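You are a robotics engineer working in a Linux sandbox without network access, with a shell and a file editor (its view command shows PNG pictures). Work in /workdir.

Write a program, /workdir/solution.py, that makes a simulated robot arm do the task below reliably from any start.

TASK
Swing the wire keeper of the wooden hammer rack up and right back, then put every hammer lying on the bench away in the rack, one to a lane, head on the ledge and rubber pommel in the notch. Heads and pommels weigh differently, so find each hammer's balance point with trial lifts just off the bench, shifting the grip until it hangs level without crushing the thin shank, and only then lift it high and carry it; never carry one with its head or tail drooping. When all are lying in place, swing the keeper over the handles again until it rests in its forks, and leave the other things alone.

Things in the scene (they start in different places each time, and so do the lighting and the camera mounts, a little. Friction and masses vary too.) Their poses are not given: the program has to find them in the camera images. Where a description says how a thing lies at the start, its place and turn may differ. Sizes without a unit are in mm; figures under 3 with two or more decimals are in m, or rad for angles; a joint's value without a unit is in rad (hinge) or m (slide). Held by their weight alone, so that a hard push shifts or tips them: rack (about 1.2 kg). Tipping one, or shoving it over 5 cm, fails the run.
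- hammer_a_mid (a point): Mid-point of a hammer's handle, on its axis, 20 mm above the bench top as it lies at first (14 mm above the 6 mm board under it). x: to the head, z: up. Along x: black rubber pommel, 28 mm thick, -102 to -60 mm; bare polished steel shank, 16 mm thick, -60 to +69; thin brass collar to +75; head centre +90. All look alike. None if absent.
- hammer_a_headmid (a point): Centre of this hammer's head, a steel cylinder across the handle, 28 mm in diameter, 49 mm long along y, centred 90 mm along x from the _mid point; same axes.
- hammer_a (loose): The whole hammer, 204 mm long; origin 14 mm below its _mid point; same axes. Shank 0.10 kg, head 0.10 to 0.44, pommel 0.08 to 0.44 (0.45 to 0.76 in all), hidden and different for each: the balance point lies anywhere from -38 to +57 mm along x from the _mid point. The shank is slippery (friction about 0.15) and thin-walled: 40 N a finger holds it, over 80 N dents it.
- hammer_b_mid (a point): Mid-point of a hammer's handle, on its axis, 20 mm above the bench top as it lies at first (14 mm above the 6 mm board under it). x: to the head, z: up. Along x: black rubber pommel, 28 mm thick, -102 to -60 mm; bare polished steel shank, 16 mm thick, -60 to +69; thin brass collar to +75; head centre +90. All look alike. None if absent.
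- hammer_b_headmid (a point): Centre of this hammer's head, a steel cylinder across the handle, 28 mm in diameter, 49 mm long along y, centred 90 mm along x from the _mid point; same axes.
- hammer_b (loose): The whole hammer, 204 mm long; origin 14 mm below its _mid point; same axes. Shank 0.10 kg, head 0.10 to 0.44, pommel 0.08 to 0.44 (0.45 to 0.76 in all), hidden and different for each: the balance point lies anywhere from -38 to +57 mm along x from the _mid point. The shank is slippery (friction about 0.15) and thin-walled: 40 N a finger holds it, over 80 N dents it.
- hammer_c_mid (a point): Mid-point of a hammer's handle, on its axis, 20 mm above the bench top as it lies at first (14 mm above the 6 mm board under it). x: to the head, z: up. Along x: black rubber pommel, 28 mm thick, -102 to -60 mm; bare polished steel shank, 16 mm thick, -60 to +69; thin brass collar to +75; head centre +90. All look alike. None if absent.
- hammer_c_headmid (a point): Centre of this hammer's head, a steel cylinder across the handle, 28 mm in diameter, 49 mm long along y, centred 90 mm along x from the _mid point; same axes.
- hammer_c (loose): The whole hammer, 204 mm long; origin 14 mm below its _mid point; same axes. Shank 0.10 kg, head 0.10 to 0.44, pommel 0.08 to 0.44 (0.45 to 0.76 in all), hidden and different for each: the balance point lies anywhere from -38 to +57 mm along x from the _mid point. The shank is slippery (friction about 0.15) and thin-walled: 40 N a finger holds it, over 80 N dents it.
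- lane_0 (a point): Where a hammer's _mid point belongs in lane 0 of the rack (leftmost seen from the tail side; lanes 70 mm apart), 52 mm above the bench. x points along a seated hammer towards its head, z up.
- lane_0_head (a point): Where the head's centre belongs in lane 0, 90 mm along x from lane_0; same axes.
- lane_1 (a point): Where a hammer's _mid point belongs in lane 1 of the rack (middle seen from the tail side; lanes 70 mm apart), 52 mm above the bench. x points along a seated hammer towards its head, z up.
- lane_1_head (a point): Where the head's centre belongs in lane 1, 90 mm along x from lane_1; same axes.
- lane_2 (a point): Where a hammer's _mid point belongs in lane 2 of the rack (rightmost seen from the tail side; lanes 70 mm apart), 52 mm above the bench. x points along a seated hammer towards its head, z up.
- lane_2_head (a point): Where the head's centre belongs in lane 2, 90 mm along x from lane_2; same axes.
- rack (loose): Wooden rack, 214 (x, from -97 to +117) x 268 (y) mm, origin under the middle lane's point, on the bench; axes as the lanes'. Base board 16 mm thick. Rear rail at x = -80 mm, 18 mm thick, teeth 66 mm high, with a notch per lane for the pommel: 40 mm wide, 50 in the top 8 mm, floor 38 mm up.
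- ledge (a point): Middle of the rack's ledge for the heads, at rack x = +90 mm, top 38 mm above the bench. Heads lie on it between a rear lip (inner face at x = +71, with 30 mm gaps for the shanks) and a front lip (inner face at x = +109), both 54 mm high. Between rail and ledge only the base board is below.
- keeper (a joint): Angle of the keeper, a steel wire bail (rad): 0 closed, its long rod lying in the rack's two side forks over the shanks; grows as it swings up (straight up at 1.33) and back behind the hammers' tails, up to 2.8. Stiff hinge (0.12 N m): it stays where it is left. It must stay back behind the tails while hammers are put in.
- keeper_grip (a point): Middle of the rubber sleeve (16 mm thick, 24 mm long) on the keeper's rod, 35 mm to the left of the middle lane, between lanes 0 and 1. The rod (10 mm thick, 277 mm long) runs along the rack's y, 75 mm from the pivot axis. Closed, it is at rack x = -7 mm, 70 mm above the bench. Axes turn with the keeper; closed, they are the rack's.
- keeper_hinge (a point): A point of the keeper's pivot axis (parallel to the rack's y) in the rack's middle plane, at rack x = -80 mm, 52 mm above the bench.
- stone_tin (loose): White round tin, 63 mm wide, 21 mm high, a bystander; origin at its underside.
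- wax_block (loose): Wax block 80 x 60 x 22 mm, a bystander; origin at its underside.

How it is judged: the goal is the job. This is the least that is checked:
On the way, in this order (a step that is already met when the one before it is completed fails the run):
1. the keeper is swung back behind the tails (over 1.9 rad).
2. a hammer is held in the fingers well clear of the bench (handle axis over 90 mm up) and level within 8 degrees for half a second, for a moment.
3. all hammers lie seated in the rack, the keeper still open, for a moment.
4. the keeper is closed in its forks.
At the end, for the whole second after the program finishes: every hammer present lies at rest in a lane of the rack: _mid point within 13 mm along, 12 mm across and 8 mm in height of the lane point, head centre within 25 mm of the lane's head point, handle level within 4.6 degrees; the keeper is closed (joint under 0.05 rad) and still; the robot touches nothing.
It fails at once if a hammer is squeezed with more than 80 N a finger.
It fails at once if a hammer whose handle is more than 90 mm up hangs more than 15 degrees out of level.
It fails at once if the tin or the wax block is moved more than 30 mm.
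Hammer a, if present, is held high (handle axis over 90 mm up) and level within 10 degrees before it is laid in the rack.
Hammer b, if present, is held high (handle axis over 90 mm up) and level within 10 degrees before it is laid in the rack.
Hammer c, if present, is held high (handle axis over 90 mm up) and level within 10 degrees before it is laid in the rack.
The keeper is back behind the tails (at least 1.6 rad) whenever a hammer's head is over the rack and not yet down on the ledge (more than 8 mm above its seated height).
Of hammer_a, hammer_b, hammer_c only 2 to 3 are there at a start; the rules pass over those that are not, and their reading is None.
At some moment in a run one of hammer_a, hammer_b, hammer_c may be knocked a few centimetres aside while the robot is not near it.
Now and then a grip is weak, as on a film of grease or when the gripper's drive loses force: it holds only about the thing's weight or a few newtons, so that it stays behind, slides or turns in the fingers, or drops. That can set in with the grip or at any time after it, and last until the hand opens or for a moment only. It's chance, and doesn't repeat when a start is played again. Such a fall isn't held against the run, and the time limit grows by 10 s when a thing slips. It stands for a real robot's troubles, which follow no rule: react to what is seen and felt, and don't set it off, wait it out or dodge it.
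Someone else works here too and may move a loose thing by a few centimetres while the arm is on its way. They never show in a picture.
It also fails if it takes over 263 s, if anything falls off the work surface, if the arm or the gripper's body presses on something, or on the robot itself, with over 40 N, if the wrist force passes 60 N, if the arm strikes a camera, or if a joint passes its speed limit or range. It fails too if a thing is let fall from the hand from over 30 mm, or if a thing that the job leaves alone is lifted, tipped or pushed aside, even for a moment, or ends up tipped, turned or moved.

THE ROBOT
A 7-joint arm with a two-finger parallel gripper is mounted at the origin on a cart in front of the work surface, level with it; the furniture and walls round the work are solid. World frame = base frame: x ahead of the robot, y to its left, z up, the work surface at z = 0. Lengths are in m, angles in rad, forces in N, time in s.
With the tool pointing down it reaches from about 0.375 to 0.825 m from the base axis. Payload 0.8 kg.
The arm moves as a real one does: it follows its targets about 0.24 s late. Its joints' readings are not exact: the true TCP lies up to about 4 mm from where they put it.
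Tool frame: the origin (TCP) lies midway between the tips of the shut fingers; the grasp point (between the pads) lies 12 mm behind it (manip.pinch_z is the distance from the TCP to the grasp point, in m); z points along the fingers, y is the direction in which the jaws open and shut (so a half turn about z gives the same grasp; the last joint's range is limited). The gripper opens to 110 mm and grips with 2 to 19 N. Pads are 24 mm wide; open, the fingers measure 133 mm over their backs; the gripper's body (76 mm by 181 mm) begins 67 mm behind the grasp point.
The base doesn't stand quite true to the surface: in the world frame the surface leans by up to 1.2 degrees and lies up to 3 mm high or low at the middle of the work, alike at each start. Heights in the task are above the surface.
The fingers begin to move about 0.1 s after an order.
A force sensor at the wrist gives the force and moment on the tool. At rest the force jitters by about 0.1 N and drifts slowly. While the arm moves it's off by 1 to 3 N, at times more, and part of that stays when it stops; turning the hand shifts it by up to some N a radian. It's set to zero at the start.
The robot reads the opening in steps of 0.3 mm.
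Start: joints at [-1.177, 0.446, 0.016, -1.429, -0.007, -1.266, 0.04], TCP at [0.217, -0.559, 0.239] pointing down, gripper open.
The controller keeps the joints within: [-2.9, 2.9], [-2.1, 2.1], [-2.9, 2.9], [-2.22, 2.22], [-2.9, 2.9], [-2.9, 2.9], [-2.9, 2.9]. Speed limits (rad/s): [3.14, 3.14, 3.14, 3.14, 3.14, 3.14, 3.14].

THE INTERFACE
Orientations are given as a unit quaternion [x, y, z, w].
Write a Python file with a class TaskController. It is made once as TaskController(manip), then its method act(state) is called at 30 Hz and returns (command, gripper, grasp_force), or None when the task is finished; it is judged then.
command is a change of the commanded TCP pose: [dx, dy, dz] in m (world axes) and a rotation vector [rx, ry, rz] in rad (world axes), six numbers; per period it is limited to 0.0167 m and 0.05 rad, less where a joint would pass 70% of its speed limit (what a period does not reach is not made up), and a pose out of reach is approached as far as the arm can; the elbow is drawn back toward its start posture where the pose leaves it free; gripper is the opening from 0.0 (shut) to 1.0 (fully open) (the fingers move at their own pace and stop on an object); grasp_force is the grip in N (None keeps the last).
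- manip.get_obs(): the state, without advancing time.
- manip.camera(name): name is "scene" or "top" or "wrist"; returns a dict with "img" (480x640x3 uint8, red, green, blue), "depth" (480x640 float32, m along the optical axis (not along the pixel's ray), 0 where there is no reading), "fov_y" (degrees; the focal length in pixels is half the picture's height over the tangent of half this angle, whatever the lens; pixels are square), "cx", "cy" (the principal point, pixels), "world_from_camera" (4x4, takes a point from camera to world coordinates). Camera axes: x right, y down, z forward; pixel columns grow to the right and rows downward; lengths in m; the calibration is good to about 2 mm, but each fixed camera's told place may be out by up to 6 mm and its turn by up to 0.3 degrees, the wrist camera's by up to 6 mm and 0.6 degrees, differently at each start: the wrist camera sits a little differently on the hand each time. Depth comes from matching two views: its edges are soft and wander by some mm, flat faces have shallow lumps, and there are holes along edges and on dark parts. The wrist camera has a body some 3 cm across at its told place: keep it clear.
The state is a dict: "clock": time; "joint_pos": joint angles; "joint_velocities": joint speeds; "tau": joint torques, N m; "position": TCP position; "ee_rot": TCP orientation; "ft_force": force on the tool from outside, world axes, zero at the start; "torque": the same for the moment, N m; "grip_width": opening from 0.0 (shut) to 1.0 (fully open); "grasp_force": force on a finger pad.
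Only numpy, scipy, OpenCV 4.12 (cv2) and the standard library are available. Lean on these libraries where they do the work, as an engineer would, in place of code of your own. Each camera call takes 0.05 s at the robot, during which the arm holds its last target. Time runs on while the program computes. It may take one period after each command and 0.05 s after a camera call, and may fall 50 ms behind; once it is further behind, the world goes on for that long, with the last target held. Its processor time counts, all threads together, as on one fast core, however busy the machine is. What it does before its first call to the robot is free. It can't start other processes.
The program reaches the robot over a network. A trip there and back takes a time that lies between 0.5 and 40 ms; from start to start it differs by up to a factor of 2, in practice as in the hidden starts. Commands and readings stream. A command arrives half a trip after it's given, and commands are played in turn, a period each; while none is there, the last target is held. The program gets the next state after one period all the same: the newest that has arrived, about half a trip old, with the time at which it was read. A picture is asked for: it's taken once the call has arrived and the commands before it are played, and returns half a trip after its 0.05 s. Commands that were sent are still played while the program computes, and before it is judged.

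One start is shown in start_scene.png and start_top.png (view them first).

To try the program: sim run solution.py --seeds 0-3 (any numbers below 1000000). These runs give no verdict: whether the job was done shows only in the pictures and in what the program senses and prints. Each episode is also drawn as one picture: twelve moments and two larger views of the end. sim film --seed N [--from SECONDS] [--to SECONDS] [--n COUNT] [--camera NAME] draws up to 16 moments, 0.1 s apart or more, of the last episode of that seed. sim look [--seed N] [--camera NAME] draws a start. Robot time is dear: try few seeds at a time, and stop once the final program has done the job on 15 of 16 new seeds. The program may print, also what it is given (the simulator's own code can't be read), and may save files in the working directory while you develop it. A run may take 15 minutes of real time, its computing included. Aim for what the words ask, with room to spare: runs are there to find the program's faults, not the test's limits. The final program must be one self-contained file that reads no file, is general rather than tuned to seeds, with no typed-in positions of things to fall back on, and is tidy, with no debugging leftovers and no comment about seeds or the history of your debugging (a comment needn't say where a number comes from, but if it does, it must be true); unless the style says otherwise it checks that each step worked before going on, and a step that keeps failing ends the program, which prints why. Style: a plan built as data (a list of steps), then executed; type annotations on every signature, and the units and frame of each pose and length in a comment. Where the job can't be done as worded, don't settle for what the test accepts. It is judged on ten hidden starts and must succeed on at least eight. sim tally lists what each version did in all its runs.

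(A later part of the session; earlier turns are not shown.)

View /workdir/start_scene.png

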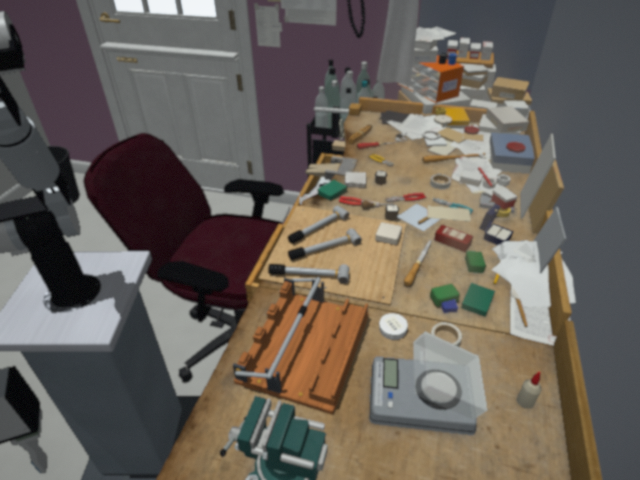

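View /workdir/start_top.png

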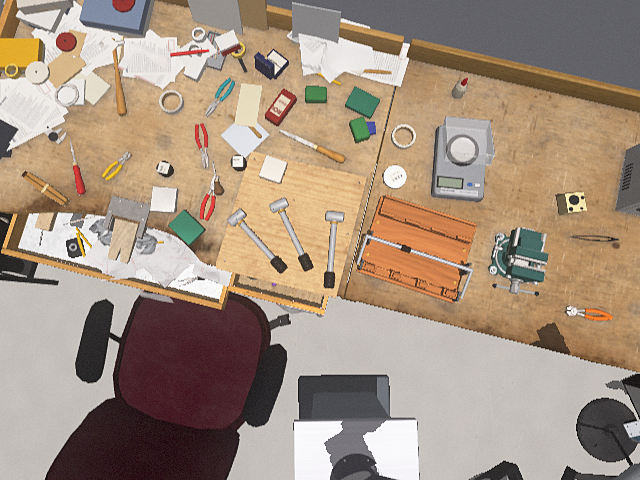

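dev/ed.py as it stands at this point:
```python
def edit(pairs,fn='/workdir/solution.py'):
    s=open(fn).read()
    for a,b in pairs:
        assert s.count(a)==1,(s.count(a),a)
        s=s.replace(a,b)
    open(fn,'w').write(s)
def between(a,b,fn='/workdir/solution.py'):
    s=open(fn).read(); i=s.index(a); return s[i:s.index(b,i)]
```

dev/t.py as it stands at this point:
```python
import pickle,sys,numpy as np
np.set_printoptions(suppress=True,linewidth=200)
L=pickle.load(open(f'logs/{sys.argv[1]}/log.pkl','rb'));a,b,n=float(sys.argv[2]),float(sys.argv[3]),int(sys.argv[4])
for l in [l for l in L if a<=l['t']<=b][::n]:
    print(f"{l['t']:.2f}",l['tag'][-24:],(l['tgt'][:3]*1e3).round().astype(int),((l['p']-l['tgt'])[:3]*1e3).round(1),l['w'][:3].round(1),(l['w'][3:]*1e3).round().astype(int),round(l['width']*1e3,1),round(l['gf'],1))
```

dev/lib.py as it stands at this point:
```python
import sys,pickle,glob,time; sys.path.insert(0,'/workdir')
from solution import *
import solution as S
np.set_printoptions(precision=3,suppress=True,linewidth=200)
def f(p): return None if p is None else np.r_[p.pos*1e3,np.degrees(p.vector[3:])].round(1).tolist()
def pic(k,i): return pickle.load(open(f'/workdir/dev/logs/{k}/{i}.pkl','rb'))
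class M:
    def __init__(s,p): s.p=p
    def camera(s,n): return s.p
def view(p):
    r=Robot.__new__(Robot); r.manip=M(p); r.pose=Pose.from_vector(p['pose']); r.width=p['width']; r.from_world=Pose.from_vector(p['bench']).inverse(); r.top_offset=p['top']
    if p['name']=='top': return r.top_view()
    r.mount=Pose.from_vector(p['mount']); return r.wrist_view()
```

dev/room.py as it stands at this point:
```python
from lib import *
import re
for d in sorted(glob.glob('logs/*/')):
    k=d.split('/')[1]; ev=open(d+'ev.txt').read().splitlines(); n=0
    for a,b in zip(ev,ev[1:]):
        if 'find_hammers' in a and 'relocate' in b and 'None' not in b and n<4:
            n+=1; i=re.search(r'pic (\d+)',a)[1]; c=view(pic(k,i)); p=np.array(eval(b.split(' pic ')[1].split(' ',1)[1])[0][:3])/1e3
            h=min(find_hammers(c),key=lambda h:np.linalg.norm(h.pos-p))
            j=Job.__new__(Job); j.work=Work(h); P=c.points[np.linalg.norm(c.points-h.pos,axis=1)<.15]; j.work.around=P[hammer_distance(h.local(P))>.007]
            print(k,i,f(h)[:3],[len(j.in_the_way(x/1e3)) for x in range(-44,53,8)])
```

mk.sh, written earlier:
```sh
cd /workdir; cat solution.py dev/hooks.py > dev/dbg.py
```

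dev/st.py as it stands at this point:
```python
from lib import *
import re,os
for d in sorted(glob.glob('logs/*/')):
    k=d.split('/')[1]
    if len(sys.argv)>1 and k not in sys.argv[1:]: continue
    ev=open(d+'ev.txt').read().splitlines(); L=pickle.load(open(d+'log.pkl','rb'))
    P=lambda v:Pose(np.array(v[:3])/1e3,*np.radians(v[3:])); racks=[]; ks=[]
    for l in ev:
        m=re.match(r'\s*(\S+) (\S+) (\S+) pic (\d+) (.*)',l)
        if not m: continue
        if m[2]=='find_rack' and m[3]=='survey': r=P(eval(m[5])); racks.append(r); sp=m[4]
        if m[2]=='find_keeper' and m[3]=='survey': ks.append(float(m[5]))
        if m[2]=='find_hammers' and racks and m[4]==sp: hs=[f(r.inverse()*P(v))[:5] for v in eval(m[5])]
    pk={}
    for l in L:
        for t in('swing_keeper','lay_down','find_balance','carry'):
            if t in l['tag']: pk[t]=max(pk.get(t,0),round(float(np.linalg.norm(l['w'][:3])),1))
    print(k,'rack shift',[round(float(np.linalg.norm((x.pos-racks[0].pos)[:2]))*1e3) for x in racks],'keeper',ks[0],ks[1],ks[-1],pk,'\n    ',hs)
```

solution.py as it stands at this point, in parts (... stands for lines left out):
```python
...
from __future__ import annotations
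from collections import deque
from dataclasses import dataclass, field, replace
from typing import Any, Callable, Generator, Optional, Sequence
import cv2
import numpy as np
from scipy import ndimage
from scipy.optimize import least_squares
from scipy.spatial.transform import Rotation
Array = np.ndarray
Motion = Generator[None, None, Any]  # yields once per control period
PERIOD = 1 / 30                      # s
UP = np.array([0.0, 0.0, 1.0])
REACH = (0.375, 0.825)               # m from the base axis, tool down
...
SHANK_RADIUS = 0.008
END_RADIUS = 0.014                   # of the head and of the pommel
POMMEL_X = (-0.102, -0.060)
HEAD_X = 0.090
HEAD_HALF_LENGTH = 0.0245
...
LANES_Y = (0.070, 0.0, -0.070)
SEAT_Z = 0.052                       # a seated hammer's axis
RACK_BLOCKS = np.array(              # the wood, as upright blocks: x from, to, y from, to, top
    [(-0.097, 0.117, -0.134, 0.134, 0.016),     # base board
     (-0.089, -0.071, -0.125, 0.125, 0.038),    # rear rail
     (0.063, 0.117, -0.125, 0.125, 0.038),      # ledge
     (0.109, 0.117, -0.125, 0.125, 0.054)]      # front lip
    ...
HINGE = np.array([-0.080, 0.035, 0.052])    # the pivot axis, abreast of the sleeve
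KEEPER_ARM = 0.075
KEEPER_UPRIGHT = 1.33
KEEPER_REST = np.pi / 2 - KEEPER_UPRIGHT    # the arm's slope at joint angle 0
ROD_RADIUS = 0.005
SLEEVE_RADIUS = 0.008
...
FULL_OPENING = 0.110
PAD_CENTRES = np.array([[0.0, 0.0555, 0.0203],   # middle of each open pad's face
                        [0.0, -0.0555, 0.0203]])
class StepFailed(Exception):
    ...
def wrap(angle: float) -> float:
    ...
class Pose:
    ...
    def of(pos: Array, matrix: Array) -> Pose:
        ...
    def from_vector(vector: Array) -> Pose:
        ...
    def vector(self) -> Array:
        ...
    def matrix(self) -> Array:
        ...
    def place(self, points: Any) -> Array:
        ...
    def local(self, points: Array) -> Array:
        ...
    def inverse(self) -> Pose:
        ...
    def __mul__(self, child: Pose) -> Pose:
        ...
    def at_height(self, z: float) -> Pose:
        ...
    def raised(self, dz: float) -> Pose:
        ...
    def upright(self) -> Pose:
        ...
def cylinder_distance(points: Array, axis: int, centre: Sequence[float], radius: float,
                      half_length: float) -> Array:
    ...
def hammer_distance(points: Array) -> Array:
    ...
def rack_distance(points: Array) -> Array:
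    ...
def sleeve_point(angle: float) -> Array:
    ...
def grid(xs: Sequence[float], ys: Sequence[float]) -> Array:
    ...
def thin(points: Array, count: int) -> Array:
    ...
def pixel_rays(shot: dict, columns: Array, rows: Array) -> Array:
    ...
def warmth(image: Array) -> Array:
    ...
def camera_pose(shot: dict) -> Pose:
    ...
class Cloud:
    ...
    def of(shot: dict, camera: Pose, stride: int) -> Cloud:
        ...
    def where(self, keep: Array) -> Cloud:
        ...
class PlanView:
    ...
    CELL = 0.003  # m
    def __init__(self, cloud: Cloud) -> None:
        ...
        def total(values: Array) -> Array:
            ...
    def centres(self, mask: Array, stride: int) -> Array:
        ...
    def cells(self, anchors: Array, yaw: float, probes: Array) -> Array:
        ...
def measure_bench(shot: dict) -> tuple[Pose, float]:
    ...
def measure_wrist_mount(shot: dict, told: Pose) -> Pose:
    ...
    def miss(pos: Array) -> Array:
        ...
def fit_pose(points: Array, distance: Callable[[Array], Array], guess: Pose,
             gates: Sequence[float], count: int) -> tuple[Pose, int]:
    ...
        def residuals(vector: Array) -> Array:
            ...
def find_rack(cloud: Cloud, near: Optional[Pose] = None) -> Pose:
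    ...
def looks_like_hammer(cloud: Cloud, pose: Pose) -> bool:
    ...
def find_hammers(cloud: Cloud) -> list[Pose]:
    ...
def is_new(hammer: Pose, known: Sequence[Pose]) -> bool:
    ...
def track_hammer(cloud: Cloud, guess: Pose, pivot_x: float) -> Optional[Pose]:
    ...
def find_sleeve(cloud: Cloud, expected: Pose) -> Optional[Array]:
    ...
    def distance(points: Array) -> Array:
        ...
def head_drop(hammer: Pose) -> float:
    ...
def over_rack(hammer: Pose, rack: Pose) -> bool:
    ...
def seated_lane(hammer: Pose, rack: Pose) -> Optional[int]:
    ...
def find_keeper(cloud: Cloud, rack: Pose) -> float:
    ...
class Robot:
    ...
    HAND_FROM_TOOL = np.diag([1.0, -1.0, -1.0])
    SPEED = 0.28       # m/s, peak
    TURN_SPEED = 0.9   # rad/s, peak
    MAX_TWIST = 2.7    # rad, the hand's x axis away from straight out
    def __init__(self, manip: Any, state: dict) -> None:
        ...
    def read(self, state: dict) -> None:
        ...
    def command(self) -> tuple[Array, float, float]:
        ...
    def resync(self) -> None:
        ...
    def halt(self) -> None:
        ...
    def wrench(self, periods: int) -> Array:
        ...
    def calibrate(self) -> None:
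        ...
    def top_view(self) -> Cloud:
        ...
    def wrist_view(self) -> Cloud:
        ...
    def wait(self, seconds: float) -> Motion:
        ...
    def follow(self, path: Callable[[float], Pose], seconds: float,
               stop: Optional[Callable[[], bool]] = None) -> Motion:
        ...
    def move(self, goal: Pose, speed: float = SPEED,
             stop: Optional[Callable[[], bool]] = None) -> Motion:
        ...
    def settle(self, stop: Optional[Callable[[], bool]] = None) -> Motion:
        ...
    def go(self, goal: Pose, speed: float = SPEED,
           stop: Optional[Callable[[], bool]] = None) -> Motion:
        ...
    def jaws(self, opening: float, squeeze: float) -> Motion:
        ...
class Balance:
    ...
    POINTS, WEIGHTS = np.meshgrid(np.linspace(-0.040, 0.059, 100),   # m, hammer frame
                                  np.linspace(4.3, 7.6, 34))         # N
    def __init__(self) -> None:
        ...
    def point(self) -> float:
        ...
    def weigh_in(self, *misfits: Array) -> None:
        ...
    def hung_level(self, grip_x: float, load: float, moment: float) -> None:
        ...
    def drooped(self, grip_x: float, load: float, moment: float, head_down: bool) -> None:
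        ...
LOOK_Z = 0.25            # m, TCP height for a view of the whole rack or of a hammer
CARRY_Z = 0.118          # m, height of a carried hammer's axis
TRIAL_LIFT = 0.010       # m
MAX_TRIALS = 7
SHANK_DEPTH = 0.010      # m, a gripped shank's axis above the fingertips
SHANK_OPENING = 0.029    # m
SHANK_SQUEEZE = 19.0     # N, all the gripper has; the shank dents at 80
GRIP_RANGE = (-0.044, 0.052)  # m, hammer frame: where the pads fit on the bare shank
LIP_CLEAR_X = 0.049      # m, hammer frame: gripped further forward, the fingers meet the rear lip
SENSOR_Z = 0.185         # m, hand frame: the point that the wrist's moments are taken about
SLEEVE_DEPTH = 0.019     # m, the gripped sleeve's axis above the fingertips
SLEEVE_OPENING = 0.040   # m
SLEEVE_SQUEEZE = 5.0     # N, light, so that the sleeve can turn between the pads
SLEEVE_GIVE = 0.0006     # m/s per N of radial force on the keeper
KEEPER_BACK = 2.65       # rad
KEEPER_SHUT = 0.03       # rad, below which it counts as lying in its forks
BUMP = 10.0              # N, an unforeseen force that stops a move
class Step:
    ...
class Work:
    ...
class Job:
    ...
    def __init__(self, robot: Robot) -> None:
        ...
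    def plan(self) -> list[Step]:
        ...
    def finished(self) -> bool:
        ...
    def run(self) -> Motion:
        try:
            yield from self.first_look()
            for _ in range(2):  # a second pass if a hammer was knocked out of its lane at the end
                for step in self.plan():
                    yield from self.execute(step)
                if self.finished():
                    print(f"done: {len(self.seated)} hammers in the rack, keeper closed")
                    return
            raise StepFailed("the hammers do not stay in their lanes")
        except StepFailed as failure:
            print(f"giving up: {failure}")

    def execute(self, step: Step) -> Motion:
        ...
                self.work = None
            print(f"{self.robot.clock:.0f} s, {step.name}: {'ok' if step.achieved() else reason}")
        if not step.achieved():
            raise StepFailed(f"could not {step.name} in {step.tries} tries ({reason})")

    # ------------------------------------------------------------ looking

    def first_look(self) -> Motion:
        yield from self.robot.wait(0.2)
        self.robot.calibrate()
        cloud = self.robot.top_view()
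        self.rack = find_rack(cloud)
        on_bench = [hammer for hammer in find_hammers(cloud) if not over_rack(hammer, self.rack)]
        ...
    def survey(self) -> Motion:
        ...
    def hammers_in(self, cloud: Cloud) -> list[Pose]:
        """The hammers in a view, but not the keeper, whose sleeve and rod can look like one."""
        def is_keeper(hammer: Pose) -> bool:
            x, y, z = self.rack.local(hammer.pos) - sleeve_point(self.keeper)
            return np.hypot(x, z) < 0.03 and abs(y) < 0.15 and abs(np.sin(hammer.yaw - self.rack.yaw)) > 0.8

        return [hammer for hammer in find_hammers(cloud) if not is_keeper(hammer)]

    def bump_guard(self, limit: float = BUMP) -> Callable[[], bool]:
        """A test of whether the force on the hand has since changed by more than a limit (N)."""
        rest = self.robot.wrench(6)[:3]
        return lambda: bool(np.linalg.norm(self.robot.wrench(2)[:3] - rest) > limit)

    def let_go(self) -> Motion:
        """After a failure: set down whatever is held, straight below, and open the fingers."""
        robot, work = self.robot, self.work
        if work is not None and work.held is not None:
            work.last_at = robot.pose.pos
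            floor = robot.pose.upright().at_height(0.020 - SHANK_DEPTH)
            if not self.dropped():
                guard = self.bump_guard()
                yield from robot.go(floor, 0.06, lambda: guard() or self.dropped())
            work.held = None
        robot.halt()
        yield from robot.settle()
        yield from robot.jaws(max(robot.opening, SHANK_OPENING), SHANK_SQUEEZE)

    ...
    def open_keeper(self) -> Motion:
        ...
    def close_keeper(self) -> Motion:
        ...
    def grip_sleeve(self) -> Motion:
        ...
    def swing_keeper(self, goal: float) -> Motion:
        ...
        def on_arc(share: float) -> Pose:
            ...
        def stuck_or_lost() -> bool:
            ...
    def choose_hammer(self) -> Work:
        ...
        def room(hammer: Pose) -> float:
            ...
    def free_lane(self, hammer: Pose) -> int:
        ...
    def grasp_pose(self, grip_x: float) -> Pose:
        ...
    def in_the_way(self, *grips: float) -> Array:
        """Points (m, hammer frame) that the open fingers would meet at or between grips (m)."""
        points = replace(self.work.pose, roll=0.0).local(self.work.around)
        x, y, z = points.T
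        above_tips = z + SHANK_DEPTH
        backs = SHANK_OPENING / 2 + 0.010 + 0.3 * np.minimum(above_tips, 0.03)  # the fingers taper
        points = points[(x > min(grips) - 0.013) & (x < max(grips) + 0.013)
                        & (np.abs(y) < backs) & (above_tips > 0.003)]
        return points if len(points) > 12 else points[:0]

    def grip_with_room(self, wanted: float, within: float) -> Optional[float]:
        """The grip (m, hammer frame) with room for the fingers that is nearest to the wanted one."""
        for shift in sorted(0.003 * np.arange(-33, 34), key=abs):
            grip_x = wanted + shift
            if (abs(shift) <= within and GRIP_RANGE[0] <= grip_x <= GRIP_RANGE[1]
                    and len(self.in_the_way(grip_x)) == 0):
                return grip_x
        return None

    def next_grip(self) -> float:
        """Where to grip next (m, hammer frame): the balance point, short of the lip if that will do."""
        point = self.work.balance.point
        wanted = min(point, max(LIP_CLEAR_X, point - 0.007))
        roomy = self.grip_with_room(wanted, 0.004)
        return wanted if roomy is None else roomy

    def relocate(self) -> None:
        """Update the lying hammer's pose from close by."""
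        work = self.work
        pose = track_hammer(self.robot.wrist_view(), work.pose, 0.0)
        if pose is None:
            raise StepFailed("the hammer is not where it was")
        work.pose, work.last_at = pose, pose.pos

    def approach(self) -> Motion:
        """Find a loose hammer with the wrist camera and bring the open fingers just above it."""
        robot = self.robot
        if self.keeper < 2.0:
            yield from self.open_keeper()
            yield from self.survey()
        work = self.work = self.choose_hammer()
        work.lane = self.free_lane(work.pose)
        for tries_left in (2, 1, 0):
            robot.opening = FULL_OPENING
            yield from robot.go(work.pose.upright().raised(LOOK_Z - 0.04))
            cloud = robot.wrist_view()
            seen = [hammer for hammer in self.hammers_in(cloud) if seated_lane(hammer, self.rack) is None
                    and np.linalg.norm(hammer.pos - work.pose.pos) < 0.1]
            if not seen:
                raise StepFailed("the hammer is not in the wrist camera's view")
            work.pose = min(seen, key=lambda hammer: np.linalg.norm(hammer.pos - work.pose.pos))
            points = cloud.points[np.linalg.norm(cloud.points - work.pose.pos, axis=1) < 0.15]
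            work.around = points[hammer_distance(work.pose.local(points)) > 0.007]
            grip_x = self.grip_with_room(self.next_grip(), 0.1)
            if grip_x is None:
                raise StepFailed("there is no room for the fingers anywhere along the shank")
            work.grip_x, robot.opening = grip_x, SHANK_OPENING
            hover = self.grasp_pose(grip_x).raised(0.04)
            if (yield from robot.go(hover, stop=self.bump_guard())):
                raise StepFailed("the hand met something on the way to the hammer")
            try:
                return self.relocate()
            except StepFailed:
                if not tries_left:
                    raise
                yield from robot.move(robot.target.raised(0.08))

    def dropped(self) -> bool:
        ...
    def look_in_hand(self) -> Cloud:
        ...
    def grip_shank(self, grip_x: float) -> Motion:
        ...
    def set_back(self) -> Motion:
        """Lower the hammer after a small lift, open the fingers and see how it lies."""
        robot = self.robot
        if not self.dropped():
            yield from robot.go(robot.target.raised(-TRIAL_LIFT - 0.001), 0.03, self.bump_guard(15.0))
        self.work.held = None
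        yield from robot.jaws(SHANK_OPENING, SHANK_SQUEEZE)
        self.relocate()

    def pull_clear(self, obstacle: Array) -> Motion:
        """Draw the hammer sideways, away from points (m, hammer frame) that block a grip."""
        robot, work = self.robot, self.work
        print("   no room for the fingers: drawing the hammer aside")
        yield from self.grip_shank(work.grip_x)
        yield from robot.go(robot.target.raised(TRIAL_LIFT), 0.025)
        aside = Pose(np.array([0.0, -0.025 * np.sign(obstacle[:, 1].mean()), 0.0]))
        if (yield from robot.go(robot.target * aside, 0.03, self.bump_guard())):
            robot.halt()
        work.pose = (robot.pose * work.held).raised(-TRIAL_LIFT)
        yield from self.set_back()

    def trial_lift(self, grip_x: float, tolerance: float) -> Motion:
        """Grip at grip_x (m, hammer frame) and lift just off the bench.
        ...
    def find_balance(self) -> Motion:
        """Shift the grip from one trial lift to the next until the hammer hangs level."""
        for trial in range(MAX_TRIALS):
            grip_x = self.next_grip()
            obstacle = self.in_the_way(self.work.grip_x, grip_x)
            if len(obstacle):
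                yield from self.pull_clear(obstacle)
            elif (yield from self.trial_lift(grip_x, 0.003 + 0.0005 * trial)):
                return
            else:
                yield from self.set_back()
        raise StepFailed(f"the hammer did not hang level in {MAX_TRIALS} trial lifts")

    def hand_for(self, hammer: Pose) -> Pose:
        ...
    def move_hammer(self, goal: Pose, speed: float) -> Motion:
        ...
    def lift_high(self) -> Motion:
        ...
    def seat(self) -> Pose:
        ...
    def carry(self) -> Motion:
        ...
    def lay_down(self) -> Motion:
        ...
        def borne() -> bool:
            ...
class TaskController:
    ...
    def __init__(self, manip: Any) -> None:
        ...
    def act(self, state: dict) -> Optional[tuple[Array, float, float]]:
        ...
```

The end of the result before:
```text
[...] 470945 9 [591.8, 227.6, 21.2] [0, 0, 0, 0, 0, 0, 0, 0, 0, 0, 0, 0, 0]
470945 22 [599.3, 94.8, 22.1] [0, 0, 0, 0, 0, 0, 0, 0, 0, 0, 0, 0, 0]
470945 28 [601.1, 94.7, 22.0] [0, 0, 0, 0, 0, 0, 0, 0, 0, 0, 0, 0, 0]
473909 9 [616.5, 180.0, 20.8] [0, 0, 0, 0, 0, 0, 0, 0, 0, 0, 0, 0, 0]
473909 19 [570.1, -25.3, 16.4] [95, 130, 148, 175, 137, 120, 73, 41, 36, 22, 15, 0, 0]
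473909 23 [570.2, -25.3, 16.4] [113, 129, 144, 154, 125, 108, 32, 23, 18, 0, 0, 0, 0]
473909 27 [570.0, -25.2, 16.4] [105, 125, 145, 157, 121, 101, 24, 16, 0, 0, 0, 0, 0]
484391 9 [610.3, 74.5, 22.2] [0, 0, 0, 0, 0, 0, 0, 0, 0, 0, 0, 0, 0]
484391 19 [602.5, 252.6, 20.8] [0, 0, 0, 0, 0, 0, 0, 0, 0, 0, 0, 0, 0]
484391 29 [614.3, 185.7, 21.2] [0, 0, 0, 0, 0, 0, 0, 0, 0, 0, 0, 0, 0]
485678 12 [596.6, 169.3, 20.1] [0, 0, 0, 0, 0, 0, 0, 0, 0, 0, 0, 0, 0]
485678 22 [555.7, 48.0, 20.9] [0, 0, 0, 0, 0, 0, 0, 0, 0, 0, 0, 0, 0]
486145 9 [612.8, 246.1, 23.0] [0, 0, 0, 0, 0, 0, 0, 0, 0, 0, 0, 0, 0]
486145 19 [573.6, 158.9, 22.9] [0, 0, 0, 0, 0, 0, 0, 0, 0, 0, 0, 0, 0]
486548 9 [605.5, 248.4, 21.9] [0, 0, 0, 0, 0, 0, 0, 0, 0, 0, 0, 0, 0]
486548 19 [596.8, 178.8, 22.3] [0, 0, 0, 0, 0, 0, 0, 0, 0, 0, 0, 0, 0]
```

```bash
cd /workdir/dev; python3 - <<'E'
from ed import *
edit([
(between("    def grip_with_room(","    def next_grip"),'''    def roomiest_grip(self, wanted: float, within: float) -> float:
        """The least obstructed grip within a distance of the wanted one (m, hammer frame)."""
        grips = wanted + 0.003 * np.arange(-33, 34)
        grips = grips[(np.abs(grips - wanted) <= within)
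                      & (grips >= GRIP_RANGE[0]) & (grips <= GRIP_RANGE[1])]
        return float(min(grips, key=lambda x: (len(self.in_the_way(x)), abs(x - wanted))))

'''),
(between("        wanted = min(point","    def relocate"),'''        return self.roomiest_grip(min(point, max(LIP_CLEAR_X, point - 0.007)), 0.004)

'''),
(between("            grip_x = self.grip_with_room","            if (yield from robot.go(hover"),'''            work.grip_x = self.roomiest_grip(self.next_grip(), 0.1)
            robot.opening = SHANK_OPENING
            hover = self.grasp_pose(work.grip_x).raised(0.04)
'''),
("GRIP_RANGE = (-0.044, 0.052)","GRIP_RANGE = (-0.044, 0.053)"),
])
E
sh mk.sh; cat dbg.py inject.py > inj.py; cd ..; time sim run dev/inj.py --seeds 6,7,10,11
```

```text
seed 6: ran (96.38 s, 6.06 s of it while the program computed)
  peaks (forces smoothed over 0.04 s; joint_speed as a share of its limit): {'wrist_N': 29.77, 'joint_speed': 0.26}; upsets: ['hammer_b knocked at 19.1 s']
  printed:
    26 s, swing the keeper back: ok
    34 s, put hammer 1 away: the hammer is not in the wrist camera's view
       trial at +8 mm: droop +6.1 deg, load 6.7 N, moment +0.056 N m
       trial at +22 mm: droop -0.1 deg, load 6.8 N, moment -0.002 N m
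    57 s, put hammer 1 away: the hammer slipped out of the fingers
       trial at +20 mm: droop +0.0 deg, load 6.8 N, moment +0.004 N m
    INJECT drop 1 71.4 0.1348338533429148
    76 s, put hammer 1 away: the hammer slipped out of the fingers
    85 s, put hammer 1 away: the fingers met something on the way to the shank
    94 s, put hammer 1 away: the fingers met something on the way to the shank
    giving up: could not put hammer 1 away in 5 tries (the fingers met something on the way to the shank)
    log 469050
    wall 240 cam 70 pics 33
seed 7: ran (123.67 s, 5.44 s of it while the program computed)
  peaks (forces smoothed over 0.04 s; joint_speed as a share of its limit): {'wrist_N': 9.7, 'joint_speed': 0.27}; upsets: ['hammer_a knocked at 29.2 s']
  printed:
    25 s, swing the keeper back: ok
       trial at +8 mm: droop -5.1 deg, load 4.9 N, moment -0.086 N m
       trial at -21 mm: droop -0.5 deg, load 5.9 N, moment -0.012 N m
    INJECT drop 2 45.4 0.09717055465962125
    50 s, put hammer 1 away: the hammer slipped out of the fingers
       trial at -23 mm: droop -0.4 deg, load 5.9 N, moment -0.011 N m
    68 s, put hammer 1 away: ok
       trial at +9 mm: droop +7.0 deg, load 4.3 N, moment +0.078 N m
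       trial at +42 mm: droop +0.2 deg, load 6.4 N, moment +0.053 N m
       trial at +49 mm: droop -0.1 deg, load 6.4 N, moment +0.005 N m
    100 s, put hammer 2 away: ok
    121 s, close the keeper: ok
    done: 2 hammers in the rack, keeper closed
    log 485678
    wall 267 cam 91 pics 41
seed 10: ran (140.82 s, 5.08 s of it while the program computed)
  peaks (forces smoothed over 0.04 s; joint_speed as a share of its limit): {'wrist_N': 13.56, 'joint_speed': 0.27}; upsets: ['hammer_a knocked at 15.7 s']
  printed:
    25 s, swing the keeper back: ok
       trial at +9 mm: droop -5.0 deg, load 5.1 N, moment -0.050 N m
       trial at -18 mm: droop -6.7 deg, load 6.0 N, moment -0.072 N m
       trial at -30 mm: droop -0.1 deg, load 6.3 N, moment -0.003 N m
    INJECT drop 0 49.6 0.19746171796586473
    54 s, put hammer 1 away: the hammer slipped out of the fingers
       no room for the fingers: drawing the hammer aside
    70 s, put hammer 1 away: the fingers met something on the way to the shank
       trial at -31 mm: droop -0.1 deg, load 6.7 N, moment -0.007 N m
    90 s, put hammer 1 away: ok
       trial at +9 mm: droop +5.9 deg, load 2.7 N, moment +0.014 N m
       trial at +47 mm: droop +0.4 deg, load 6.0 N, moment +0.056 N m
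    117 s, put hammer 2 away: ok
    139 s, close the keeper: ok
    done: 2 hammers in the rack, keeper closed
    log 473909
    wall 281 cam 76 pics 46
seed 11: ran (110.27 s, 3.83 s of it while the program computed)
  peaks (forces smoothed over 0.04 s; joint_speed as a share of its limit): {'wrist_N': 12.31, 'joint_speed': 0.26}; upsets: ['hammer_c knocked at 22.5 s']
  printed:
    25 s, swing the keeper back: ok
       trial at +9 mm: droop +6.3 deg, load 5.5 N, moment +0.076 N m
       trial at +31 mm: droop +0.2 deg, load 6.5 N, moment +0.047 N m
       trial at +38 mm: droop -0.2 deg, load 6.6 N, moment +0.004 N m
    INJECT drop 2 51.1 0.09839823987642886
    55 s, put hammer 1 away: ok
       trial at +9 mm: droop +6.9 deg, load 4.4 N, moment +0.092 N m
       trial at +42 mm: droop +4.5 deg, load 5.9 N, moment +0.054 N m
       trial at +49 mm: droop -0.1 deg, load 5.9 N, moment -0.011 N m
    87 s, put hammer 2 away: ok
    108 s, close the keeper: ok
    done: 2 hammers in the rack, keeper closed
    log 461899
    wall 234 cam 98 pics 35
seed 6 drawn, picture: /workdir/pics/film_49_6.png
seed 7 drawn, picture: /workdir/pics/film_49_7.png
seed 10 drawn, picture: /workdir/pics/film_49_10.png
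seed 11 drawn, picture: /workdir/pics/film_49_11.png
4 run

real	5m11.121s
user	0m0.063s
sys	0m0.017s
```

```bash
cd /workdir/dev; sed -n '/swing the keeper back/,$p' logs/469050/ev.txt | grep -v find_keeper| cut -c1-200; python3 t.py 469050 47 51.5 6; python3 t.py 469050 80.5 82 4;  sed -n '/INJECT/,$p' logs/473909/ev.txt | cut -c1-200 | sed -n 7,16p; python3 t.py 473909 59.5 67 9; python3 - <<'E'
from lib import *
import re
t=open(f'logs/469050/ev.txt').read().split('INJECT')[1]; m=int(re.search(r'relocate pic (\d+)',t)[1])
cv2.imwrite('o.png',np.vstack([np.hstack([pic(469050,i)['img'][...,::-1] for i in r]) for r in ((8,9),(m-1,m))]))
E
```

View /workdir/dev/o.png

```text
  26.3 PRINT 26 s, swing the keeper back: ok
  30.0 find_hammers hammers_in pic 9 [[384.5, -177.7, 60.1, -92.9, 2.9, 3.9]]
  34.4 find_rack survey pic 10 [537.4, -163.5, 0.7, -9.7, 0.0, 0.0]
  34.4 find_hammers hammers_in pic 10 []
  34.4 find_hammers hammers_in pic 11 [[603.6, 226.8, 14.5, 37.1, -0.6, 9.3], [649.7, 112.9, 15.6, 13.6, 0.6, -11.5]]
  34.4 PRINT 34 s, put hammer 1 away: the hammer is not in the wrist camera's view
  38.1 find_hammers hammers_in pic 12 [[645.6, 115.2, 19.5, 12.8, 0.6, 0.3], [597.1, 230.1, 20.2, 36.5, 0.5, 0.7]]
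  40.7 track_hammer relocate pic 13 ([598.3, 229.7, 20.5, 36.5, 0.5, 0.1], 'hand', [-6.8, -1.3, -29.1, -0.1, 0.4, 0.0])
  44.9 track_hammer look_in_hand pic 14 ([599.4, 229.8, 31.2, 36.7, 6.6, -0.1], 'hand', [-8.3, -0.2, 10.1, 0.2, 6.6, -0.1])
  44.9 PRINT    trial at +8 mm: droop +6.1 deg, load 6.7 N, moment +0.056 N m
  46.5 track_hammer relocate pic 15 ([601.4, 230.5, 21.1, 36.6, 0.6, 0.1], 'hand', [-7.2, -1.1, 10.2, 0.1, 0.8, 0.2])
  50.1 track_hammer look_in_hand pic 16 ([601.4, 230.1, 30.8, 36.5, 0.5, 0.5], 'hand', [-21.6, -0.1, 9.3, -0.1, 0.6, 0.5])
  50.1 PRINT    trial at +22 mm: droop -0.1 deg, load 6.8 N, moment -0.002 N m
  56.9 find_rack survey pic 17 [537.9, -163.7, 1.0, -9.7, 0.0, 0.0]
  56.9 find_hammers hammers_in pic 17 [[371.9, -173.5, 51.8, -88.3, -7.2, 42.5]]
  56.9 find_hammers hammers_in pic 18 [[608.3, 227.6, 15.3, 36.1, 0.1, 4.4], [649.6, 114.4, 15.4, 14.7, -0.5, -6.9]]
  56.9 PRINT 57 s, put hammer 1 away: the hammer slipped out of the fingers
  60.4 find_hammers hammers_in pic 19 [[604.4, 231.2, 20.1, 34.6, 0.6, 0.5], [645.4, 115.5, 19.3, 12.8, 0.6, 0.4]]
  62.8 track_hammer relocate pic 20 ([605.9, 230.6, 20.8, 34.5, 0.6, 0.1], 'hand', [-19.6, -1.2, -29.3, -0.1, 0.6, 0.1])
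  67.0 track_hammer look_in_hand pic 21 ([606.6, 230.6, 31.2, 34.7, 0.5, 0.2], 'hand', [-20.5, -0.1, 9.8, 0.2, 0.6, 0.2])
  67.0 PRINT    trial at +20 mm: droop +0.0 deg, load 6.8 N, moment +0.004 N m
  69.1 track_hammer look_in_hand pic 22 ([606.7, 229.9, 118.7, 34.5, -0.0, 0.0], 'hand', [-20.5, -0.2, 10.0, 0.0, 0.7, 0.0])
  71.4 PRINT INJECT drop 1 71.4 0.1348338533429148
  76.1 find_rack survey pic 23 [537.2, -164.3, 0.6, -9.6, 0.0, 0.0]
  76.1 find_hammers hammers_in pic 23 [[557.8, -54.5, 71.6, -4.6, 7.6, 19.5]]
  76.1 find_hammers hammers_in pic 24 [[561.8, -61.8, 64.1, -4.7, 6.6, 41.7], [649.2, 113.5, 14.6, 14.5, -0.2, -9.9]]
  76.1 PRINT 76 s, put hammer 1 away: the hammer slipped out of the fingers
  78.6 find_hammers hammers_in pic 25 [[556.2, -55.7, 70.7, -4.9, 7.8, 20.8], [647.9, 119.5, 20.7, 13.4, 0.3, 0.3]]
  80.7 track_hammer relocate pic 26 ([557.5, -56.4, 72.0, -4.7, 7.7, 20.3], 'hand', [-14.8, -0.1, -29.3, 0.2, 0.0, 20.2])
  85.0 find_rack survey pic 27 [537.3, -164.3, 0.7, -9.7, 0.0, 0.0]
  85.0 find_hammers hammers_in pic 27 [[557.7, -54.7, 71.7, -4.8, 7.7, 20.4]]
  85.0 find_hammers hammers_in pic 28 [[562.1, -63.2, 63.4, -3.4, 6.5, 33.6], [648.7, 112.9, 15.0, 13.4, -0.7, -9.5]]
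  85.0 PRINT 85 s, put hammer 1 away: the fingers met something on the way to the shank
  87.8 find_hammers hammers_in pic 29 [[556.3, -55.5, 70.8, -4.8, 7.7, 21.7], [647.4, 119.8, 20.8, 13.3, 0.2, -3.7]]
  89.9 track_hammer relocate pic 30 ([557.5, -56.6, 72.0, -4.8, 7.8, 20.3], 'hand', [-14.7, -0.5, -29.2, -0.0, 0.2, 20.3])
  94.2 find_rack survey pic 31 [537.4, -164.4, 0.7, -9.7, 0.0, 0.0]
  94.2 find_hammers hammers_in pic 31 [[557.6, -54.7, 71.6, -4.5, 7.6, 20.8]]
  94.2 find_hammers hammers_in pic 32 [[647.8, 113.2, 14.4, 14.5, -0.3, 3.6], [563.1, -62.5, 61.4, -4.0, 7.1, 41.8]]
  94.2 PRINT 94 s, put hammer 1 away: the fingers met something on the way to the shank
  94.2 PRINT giving up: could not put hammer 1 away in 5 tries (the fingers met something on the way to the shank)
47.01 rip_shank/go/move/follow [618 243  11] [-12.4  -8.1  -2.6] [-0.7 -0.5 -0.3] [  1  10 -20] 29.0 0.0
47.21 ift/grip_shank/go/settle [619 243  11] [-3.3 -4.9 -0.3] [-0.7 -0.2 -0.2] [  6   6 -39] 29.0 0.0
47.41 ift/grip_shank/go/settle [619 243  11] [-0.5 -2.2  0.5] [-0.7 -0.1 -0. ] [ 17  10 -10] 29.0 0.0
47.61 ift/grip_shank/go/settle [619 243  11] [-0.1 -0.8  0.7] [-0.6 -0.3 -0. ] [ 11  21 -23] 29.0 0.0
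47.81 ial_lift/grip_shank/wait [619 243  11] [ 0.  -0.5  0.8] [-0.6 -0.3  0. ] [  8  15 -11] 29.0 0.0
48.01 ial_lift/grip_shank/wait [619 243  11] [ 0.1 -0.4  0.8] [-0.6 -0.5  0.1] [  3   8 -22] 29.0 0.0
48.21 ial_lift/grip_shank/jaws [619 243  11] [ 0.1 -0.3  0.7] [-0.5 -0.3 -0. ] [-11  23 -14] 29.0 0.0
48.41 ial_lift/grip_shank/jaws [619 243  11] [-0.1 -0.   0.7] [-0.7 -0.5  0.2] [-74  50 -53] 15.6 19.0
48.61 rial_lift/go/move/follow [619 243  12] [-0.1 -0.  -0.9] [-0.9 -0.3  0.3] [-25  68 -57] 15.6 19.0
48.81 rial_lift/go/move/follow [619 243  17] [-0.1 -0.  -5.5] [ 0.4 -0.1 -2.4] [  48 -167  -53] 15.6 19.0
49.01 rial_lift/go/move/follow [619 243  21] [-1.7 -0.5 -8.9] [ 0.4  0.1 -6. ] [  78 -187  -31] 15.6 19.0
49.21 nce/trial_lift/go/settle [619 243  21] [-2.2 -0.7 -5. ] [-0.5 -0.3 -6.5] [ 10  12 -16] 15.6 19.0
49.41 nce/trial_lift/go/settle [619 243  21] [-0.6  0.1 -0.6] [-0.6 -0.3 -6.6] [ 38   9 -23] 15.6 19.0
49.61 nce/trial_lift/go/settle [619 243  21] [-0.5  0.4  0.3] [-0.7 -0.3 -6.7] [ 18  20 -24] 15.6 19.0
49.81 _balance/trial_lift/wait [619 243  21] [-0.3  0.6  0.5] [-0.7 -0.2 -6.7] [ 33  16 -10] 15.6 19.0
50.01 _balance/trial_lift/wait [619 243  21] [-0.1 -0.   0.7] [-0.6 -0.4 -6.9] [ 22  12 -16] 15.6 19.0
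50.31 ve_hammer/go/move/follow [619 243  23] [ 0.1 -0.3 -1.2] [-0.6 -0.3 -6.7] [ 24  15 -13] 15.6 19.0
50.51 ve_hammer/go/move/follow [619 243  33] [ -0.2  -0.4 -10.2] [-0.3  0.1 -6.9] [ 27  13 -31] 15.6 19.0
50.71 ve_hammer/go/move/follow [619 243  49] [ -0.1  -0.3 -19.8] [-0.7 -0.5 -6.6] [ 19   9 -24] 15.6 19.0
50.91 ve_hammer/go/move/follow [619 243  68] [ -0.   -0.2 -26. ] [-0.8 -0.1 -6.7] [ 19  17 -18] 15.6 19.0
51.11 ve_hammer/go/move/follow [619 243  87] [  0.3  -0.1 -26.5] [-2.   0.2  1. ] [-65 107  10] 13.4 18.3
51.31 let_go/settle [620 243  65] [ 1.5  0.7 14.6] [-0.4 -0.1  0.9] [ 40   5 -38] 0.6 0.0
80.53 approach/go/settle [576 -57  98] [ 0.3 -0.5  1.5] [-0.5  0.1  0. ] [ 13 -67 -17] 29.0 0.0
80.66 approach/go/settle [576 -57  98] [ 0.3 -0.5  1.2] [-0.5  0.1  0.2] [  8 -64 -16] 29.0 0.0
80.89 rip_shank/go/move/follow [576 -57  97] [-0.1 -0.4  1.9] [-0.3  0.1  0. ] [  3 -71  -9] 29.0 0.0
81.03 rip_shank/go/move/follow [576 -57  93] [-0.2 -0.3  5. ] [-0.3  0.2  0.2] [ -4 -64 -17] 29.0 0.0
81.16 rip_shank/go/move/follow [576 -58  88] [-0.2 -0.2  9. ] [-0.3  0.1  0.3] [ -4 -65 -25] 29.0 0.0
81.29 rip_shank/go/move/follow [576 -58  82] [-0.3 -0.2 12.3] [-0.5  0.3  0.3] [ -1 -75 -19] 29.0 0.0
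81.42 rip_shank/go/move/follow [577 -58  75] [-0.4 -0.1 14.4] [-0.1  0.3  0.2] [ -2 -58 -30] 29.0 0.0
81.56 rip_shank/go/move/follow [577 -58  69] [-0.4 -0.  14.9] [-0.6 -0.   0.4] [  5 -86 -20] 29.0 0.0
81.69 let_go/settle [577 -58  80] [0. 0. 0.] [-4.9  0.9 18.7] [ 587 1317   26] 29.0 8.9
81.83 let_go/settle [577 -58  80] [ 0.5 -0.1 -0.8] [-10.5   1.9  28.4] [ 949 2738  127] 29.0 13.4
81.96 let_go/settle [577 -58  80] [ 0.5 -0.  -0.8] [-7.   1.4 22.6] [ 726 1884   70] 29.0 10.8
  56.9 find_hammers hammers_in pic 19 [[570.0, -24.4, 16.4, -6.8, 0.1, -1.2], [644.5, 54.4, 22.3, 3.1, 0.0, 2.2]]
  59.1 track_hammer relocate pic 20 ([570.5, -26.3, 16.2, -6.8, 0.2, 0.3], 'hand', [-19.9, -1.4, -31.0, 0.0, 0.3, 0.3])
  59.1 PRINT    no room for the fingers: drawing the hammer aside
  66.1 track_hammer relocate pic 21 ([575.1, -3.1, 19.1, -5.4, -1.5, 2.1], 'hand', [-20.4, -2.7, 12.3, 1.4, -1.2, 2.0])
  70.4 find_rack survey pic 22 [527.9, -177.5, 3.9, -10.3, 0.0, 0.0]
  70.4 find_keeper survey pic 22 2.732
  70.4 find_hammers hammers_in pic 22 [[576.3, -0.7, 21.0, -5.4, -1.5, 0.6]]
  70.4 find_hammers hammers_in pic 23 [[580.5, -4.6, 14.1, -6.6, -2.2, 5.0], [646.0, 54.4, 15.1, 3.2, -1.7, 3.4]]
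  70.4 PRINT 70 s, put hammer 1 away: the fingers met something on the way to the shank
  73.0 find_hammers hammers_in pic 24 [[574.3, -1.1, 19.3, -5.5, -1.7, 1.5], [644.3, 54.5, 22.2, 3.4, 0.1, 0.7]]
59.50 rip_shank/go/move/follow [590 -27  40] [ 0.2 -0.1  6.8] [ 0.  -0.3  0.1] [  4 -11   4] 29.0 0.0
59.80 rip_shank/go/move/follow [590 -28  26] [-0.1  0.3 13.5] [ 0.  -0.3  0.2] [ 11 -10  22] 29.0 0.0
60.10 rip_shank/go/move/follow [591 -28  13] [-0.1  0.6 14.1] [-0.4 -0.4  0.2] [ 1 -6 11] 29.0 0.0
60.40 rip_shank/go/move/follow [591 -29   6] [-0.   0.7  7.6] [ 0.1 -0.1  0.1] [ 11 -27  -2] 29.0 0.0
60.70 ear/grip_shank/go/settle [591 -29   6] [0.1 0.5 1.7] [-0.1 -0.2  0.3] [ 5  1 11] 29.0 0.0
61.00 ll_clear/grip_shank/wait [591 -29   6] [0.1 0.2 0.9] [-0.1 -0.4  0.1] [8 1 7] 29.0 0.0
61.30 ll_clear/grip_shank/jaws [591 -29   6] [ 0.1 -0.1  0.8] [ 0.1 -0.3  0.1] [-8 21 31] 29.0 0.0
61.60 ll_clear/grip_shank/jaws [591 -29   6] [ 0.  -0.2  0.7] [ 0.1 -0.   0.4] [ 77 -16 -36] 15.6 19.0
61.90 ull_clear/go/move/follow [591 -29  11] [-0.  -0.2 -3.9] [0.5 0.4 0.1] [136 -90 -40] 15.6 19.0
62.20 ull_clear/go/move/follow [591 -29  16] [-2.3 -0.7 -8.2] [ 1.3 -0.3 -4.1] [  84 -283  -34] 15.6 19.0
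62.50 nce/pull_clear/go/settle [591 -29  16] [-3.  -0.8 -2.1] [-0.8  0.2 -4.3] [117  91 -45] 15.6 19.0
62.80 nce/pull_clear/go/settle [591 -29  16] [-1.4 -1.1 -0.2] [-0.8 -0.3 -4.5] [ 39 103  14] 15.6 19.0
63.10 ull_clear/go/move/follow [591 -29  16] [-0.3 -1.3  0.6] [-1.  -0.3 -4.7] [ 12 129   6] 15.6 19.0
63.40 ull_clear/go/move/follow [591 -25  16] [-0.5 -4.5  0.8] [-1.  -0.7 -4.5] [-85 112  76] 15.6 19.0
63.70 ull_clear/go/move/follow [592 -17  16] [-0.2 -8.8  1.3] [-0.1 -1.4 -4. ] [-251  -42  132] 15.6 19.0
64.00 ull_clear/go/move/follow [593  -8  16] [-0.5 -9.2  1.7] [-0.3 -2.1 -3.8] [-247  -44  165] 15.6 19.0
64.30 ull_clear/go/move/follow [594  -4  16] [-0.1 -5.7  2.3] [-0.3 -1.6 -4.2] [-232  -28  139] 15.6 19.0
64.60 nce/pull_clear/go/settle [594  -4  16] [ 0.4 -1.9  1.7] [ 0.1 -1.8 -3.2] [-288  -53  169] 15.6 19.0
64.90 /set_back/go/move/follow [594  -4  15] [ 0.4 -1.3  2. ] [ 0.7 -2.  -3. ] [-304 -108  178] 15.6 19.0
65.20 /set_back/go/move/follow [594  -4   7] [ 0.4 -1.   8.5] [ 0.7 -1.7 -2.2] [-278  -50  167] 15.6 19.0
65.50 clear/set_back/go/settle [594  -4   5] [ 1.6 -0.6  5.6] [-4.6 -1.9  9.1] [-289  866  168] 15.6 19.0
65.80 pull_clear/set_back/jaws [594  -4   5] [3.5 0.2 4.2] [ 0.5 -0.3  0.2] [ 10 -20  17] 19.6 0.0
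66.20 rip_shank/go/move/follow [593  -4   5] [2.4 0.9 1.7] [ 0.9 -0.6  4.4] [  34 -156   -3] 29.0 2.1
66.50 let_go/settle [596  -3   7] [0. 0. 0.] [ 1.  -0.4 12.1] [ 248 -138  -15] 29.0 6.0
66.80 let_go/settle [596  -3   7] [-0.8  0.   0.1] [ 3.9 -0.1  5.2] [ 127 -694  -68] 29.0 2.5
```

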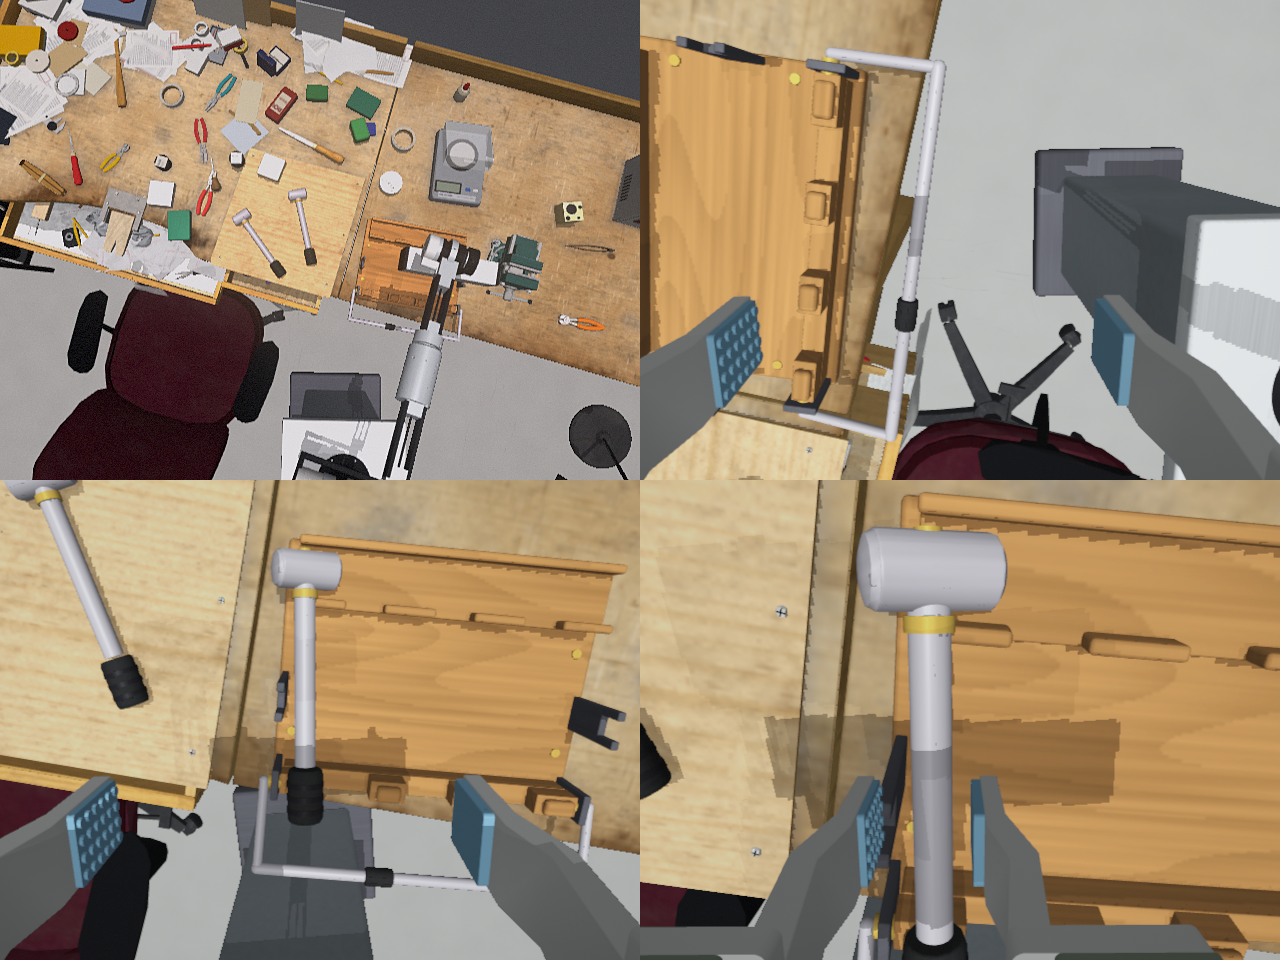

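```bash
cd /workdir/dev; grep -E 'pic [78] ' logs/469050/ev.txt | cut -c1-220; python3 - <<'E'
from ed import *
edit([
(between('''        """The hammers in a view, but not''',"    def bump_guard"),'''        """The hammers in a view. The keeper is blanked out: its sleeve and rod can look like one."""
        x, y, z = (self.rack.local(cloud.points) - sleeve_point(self.keeper)).T
        margin = 0.035 if self.keeper > 2.0 else 0.012  # m; closed, it lies close over the shanks
        return find_hammers(cloud.where((np.hypot(x, z) > margin) | (np.abs(y) > 0.19)))

'''),
(between("        points = points[(x > min(grips)","    def roomiest"),'''        edges = 0.013 + 0.3 * np.minimum(above_tips, 0.03)
        hit = ((x > min(grips) - edges) & (x < max(grips) + edges)
               & (np.abs(y) < backs) & (above_tips > 0.003))
        real = hit.sum() > 12 or np.sum(hit & (above_tips > 0.012)) > 3  # not just stray depths
        return points[hit & real]

'''),
("""        if not self.dropped():
            yield from robot.go(robot.target.raised(-TRIAL_LIFT - 0.001), 0.03, self.bump_guard(15.0))
""","""        down = robot.target.raised(-TRIAL_LIFT - 0.001)
        if not self.dropped() and (yield from robot.go(down, 0.03, self.bump_guard())):
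            robot.halt()
"""),
("        yield from self.set_back()\n\n    def trial_lift","        yield from self.set_back()\n        yield from robot.go(robot.target.raised(0.025))\n\n    def trial_lift"),
("tries=5","tries=7"),
("    def bump_guard(self, limit: float = BUMP) ->","    def bump_guard(self) ->"),
("has since changed by more than a limit (N).","has since changed by more than BUMP."),
("- rest) > limit)","- rest) > BUMP)"),
])
E
cat > ev2.py <<'E'
from lib import *
import re
P=lambda v:Pose(np.array(v[:3])/1e3,*np.radians(v[3:]))
for d in sorted(glob.glob('logs/*/')):
    k=d.split('/')[1]; j=Job.__new__(Job); out=[]
    for l in open(d+'ev.txt').read().splitlines():
        m=re.match(r'\s*(\S+) (\S+) (\S+) pic (\d+) (.*)',l)
        if not m: continue
        if m[2]=='find_rack': j.rack=P(eval(m[5]))
        if m[2]=='find_keeper': j.keeper=float(m[5])
        if m[2]=='find_hammers' and m[3]!='first_look':
            p=pic(k,m[4]); h=j.hammers_in(view(p))
            out.append(p['name'][0]+''.join('S' if seated_lane(x,j.rack) is not None else 'r' if over_rack(x,j.rack) else 'b' if x.pos[2]<.03 else '?' for x in h))
    print(k,' '.join(out))
E
OMP_NUM_THREADS=1 python3 ev2.py; python3 room.py | grep -v '\[0, 0, 0, 0, 0, 0, 0, 0, 0, 0, 0, 0, 0\]'
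```

```text
  26.3 find_rack survey pic 7 [537.5, -164.0, 0.6, -9.7, 0.0, 0.0]
  26.3 find_keeper survey pic 7 2.694
  26.3 find_hammers hammers_in pic 7 [[365.9, -174.6, 39.5, -91.4, -1.9, 87.3]]
  26.3 find_hammers hammers_in pic 8 [[602.6, 227.7, 14.5, 37.2, -0.3, 7.6], [648.3, 113.0, 15.6, 14.4, -0.4, -6.9]]
458836 w tbb w tbb wbb wS trb wb wSS trr wSS tr
460053 w tbb w tbb wbb w tbb wbb wS trb wb wSS trr wSS trr
461261 w tbbb w tbbb wbbb wS trbb wbb wSS trb wb wSSS wSSS
461899 w tbb w tbb wbb wS trb wb wSS tr wSS tr
469050 w tbb w tbb w w tbb wbb w tbb wbb wr trb wrb wr trb wrb wr tbr
470945 w tbb w tbb wbb wS tbr wb wS trb wb wSS trr wSS trr
473909 w tbb w tbb wbb wb tbb wbb wb tbb wbb wS tbr wb wSS trr wSS trr
484391 w tbbb w tbbb wbb wS tbbr wbb wSS trb wb wSSS wSSS
485678 w tbb w tbb wbb wr tbr wbr wS tbr wb wSS trr wSS trr
486145 w tbb w tbb wbb wS tbr wb wSS trr wSS tr wSS trr wSS trr
486548 w tbb w tbb wbb wS tbr wb wSS tr wSS trr
460053 17 [602.9, 1.6, 18.8] [63, 7, 0, 0, 0, 0, 0, 0, 0, 0, 0, 0, 0]
469050 25 [556.2, -55.7, 70.7] [0, 13, 22, 22, 40, 43, 27, 27, 18, 0, 0, 0, 0]
469050 29 [556.3, -55.5, 70.8] [0, 9, 23, 24, 38, 43, 25, 25, 18, 0, 0, 0, 0]
473909 19 [570.0, -24.4, 16.4] [150, 171, 220, 219, 195, 153, 118, 52, 14, 0, 0, 0, 0]
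```

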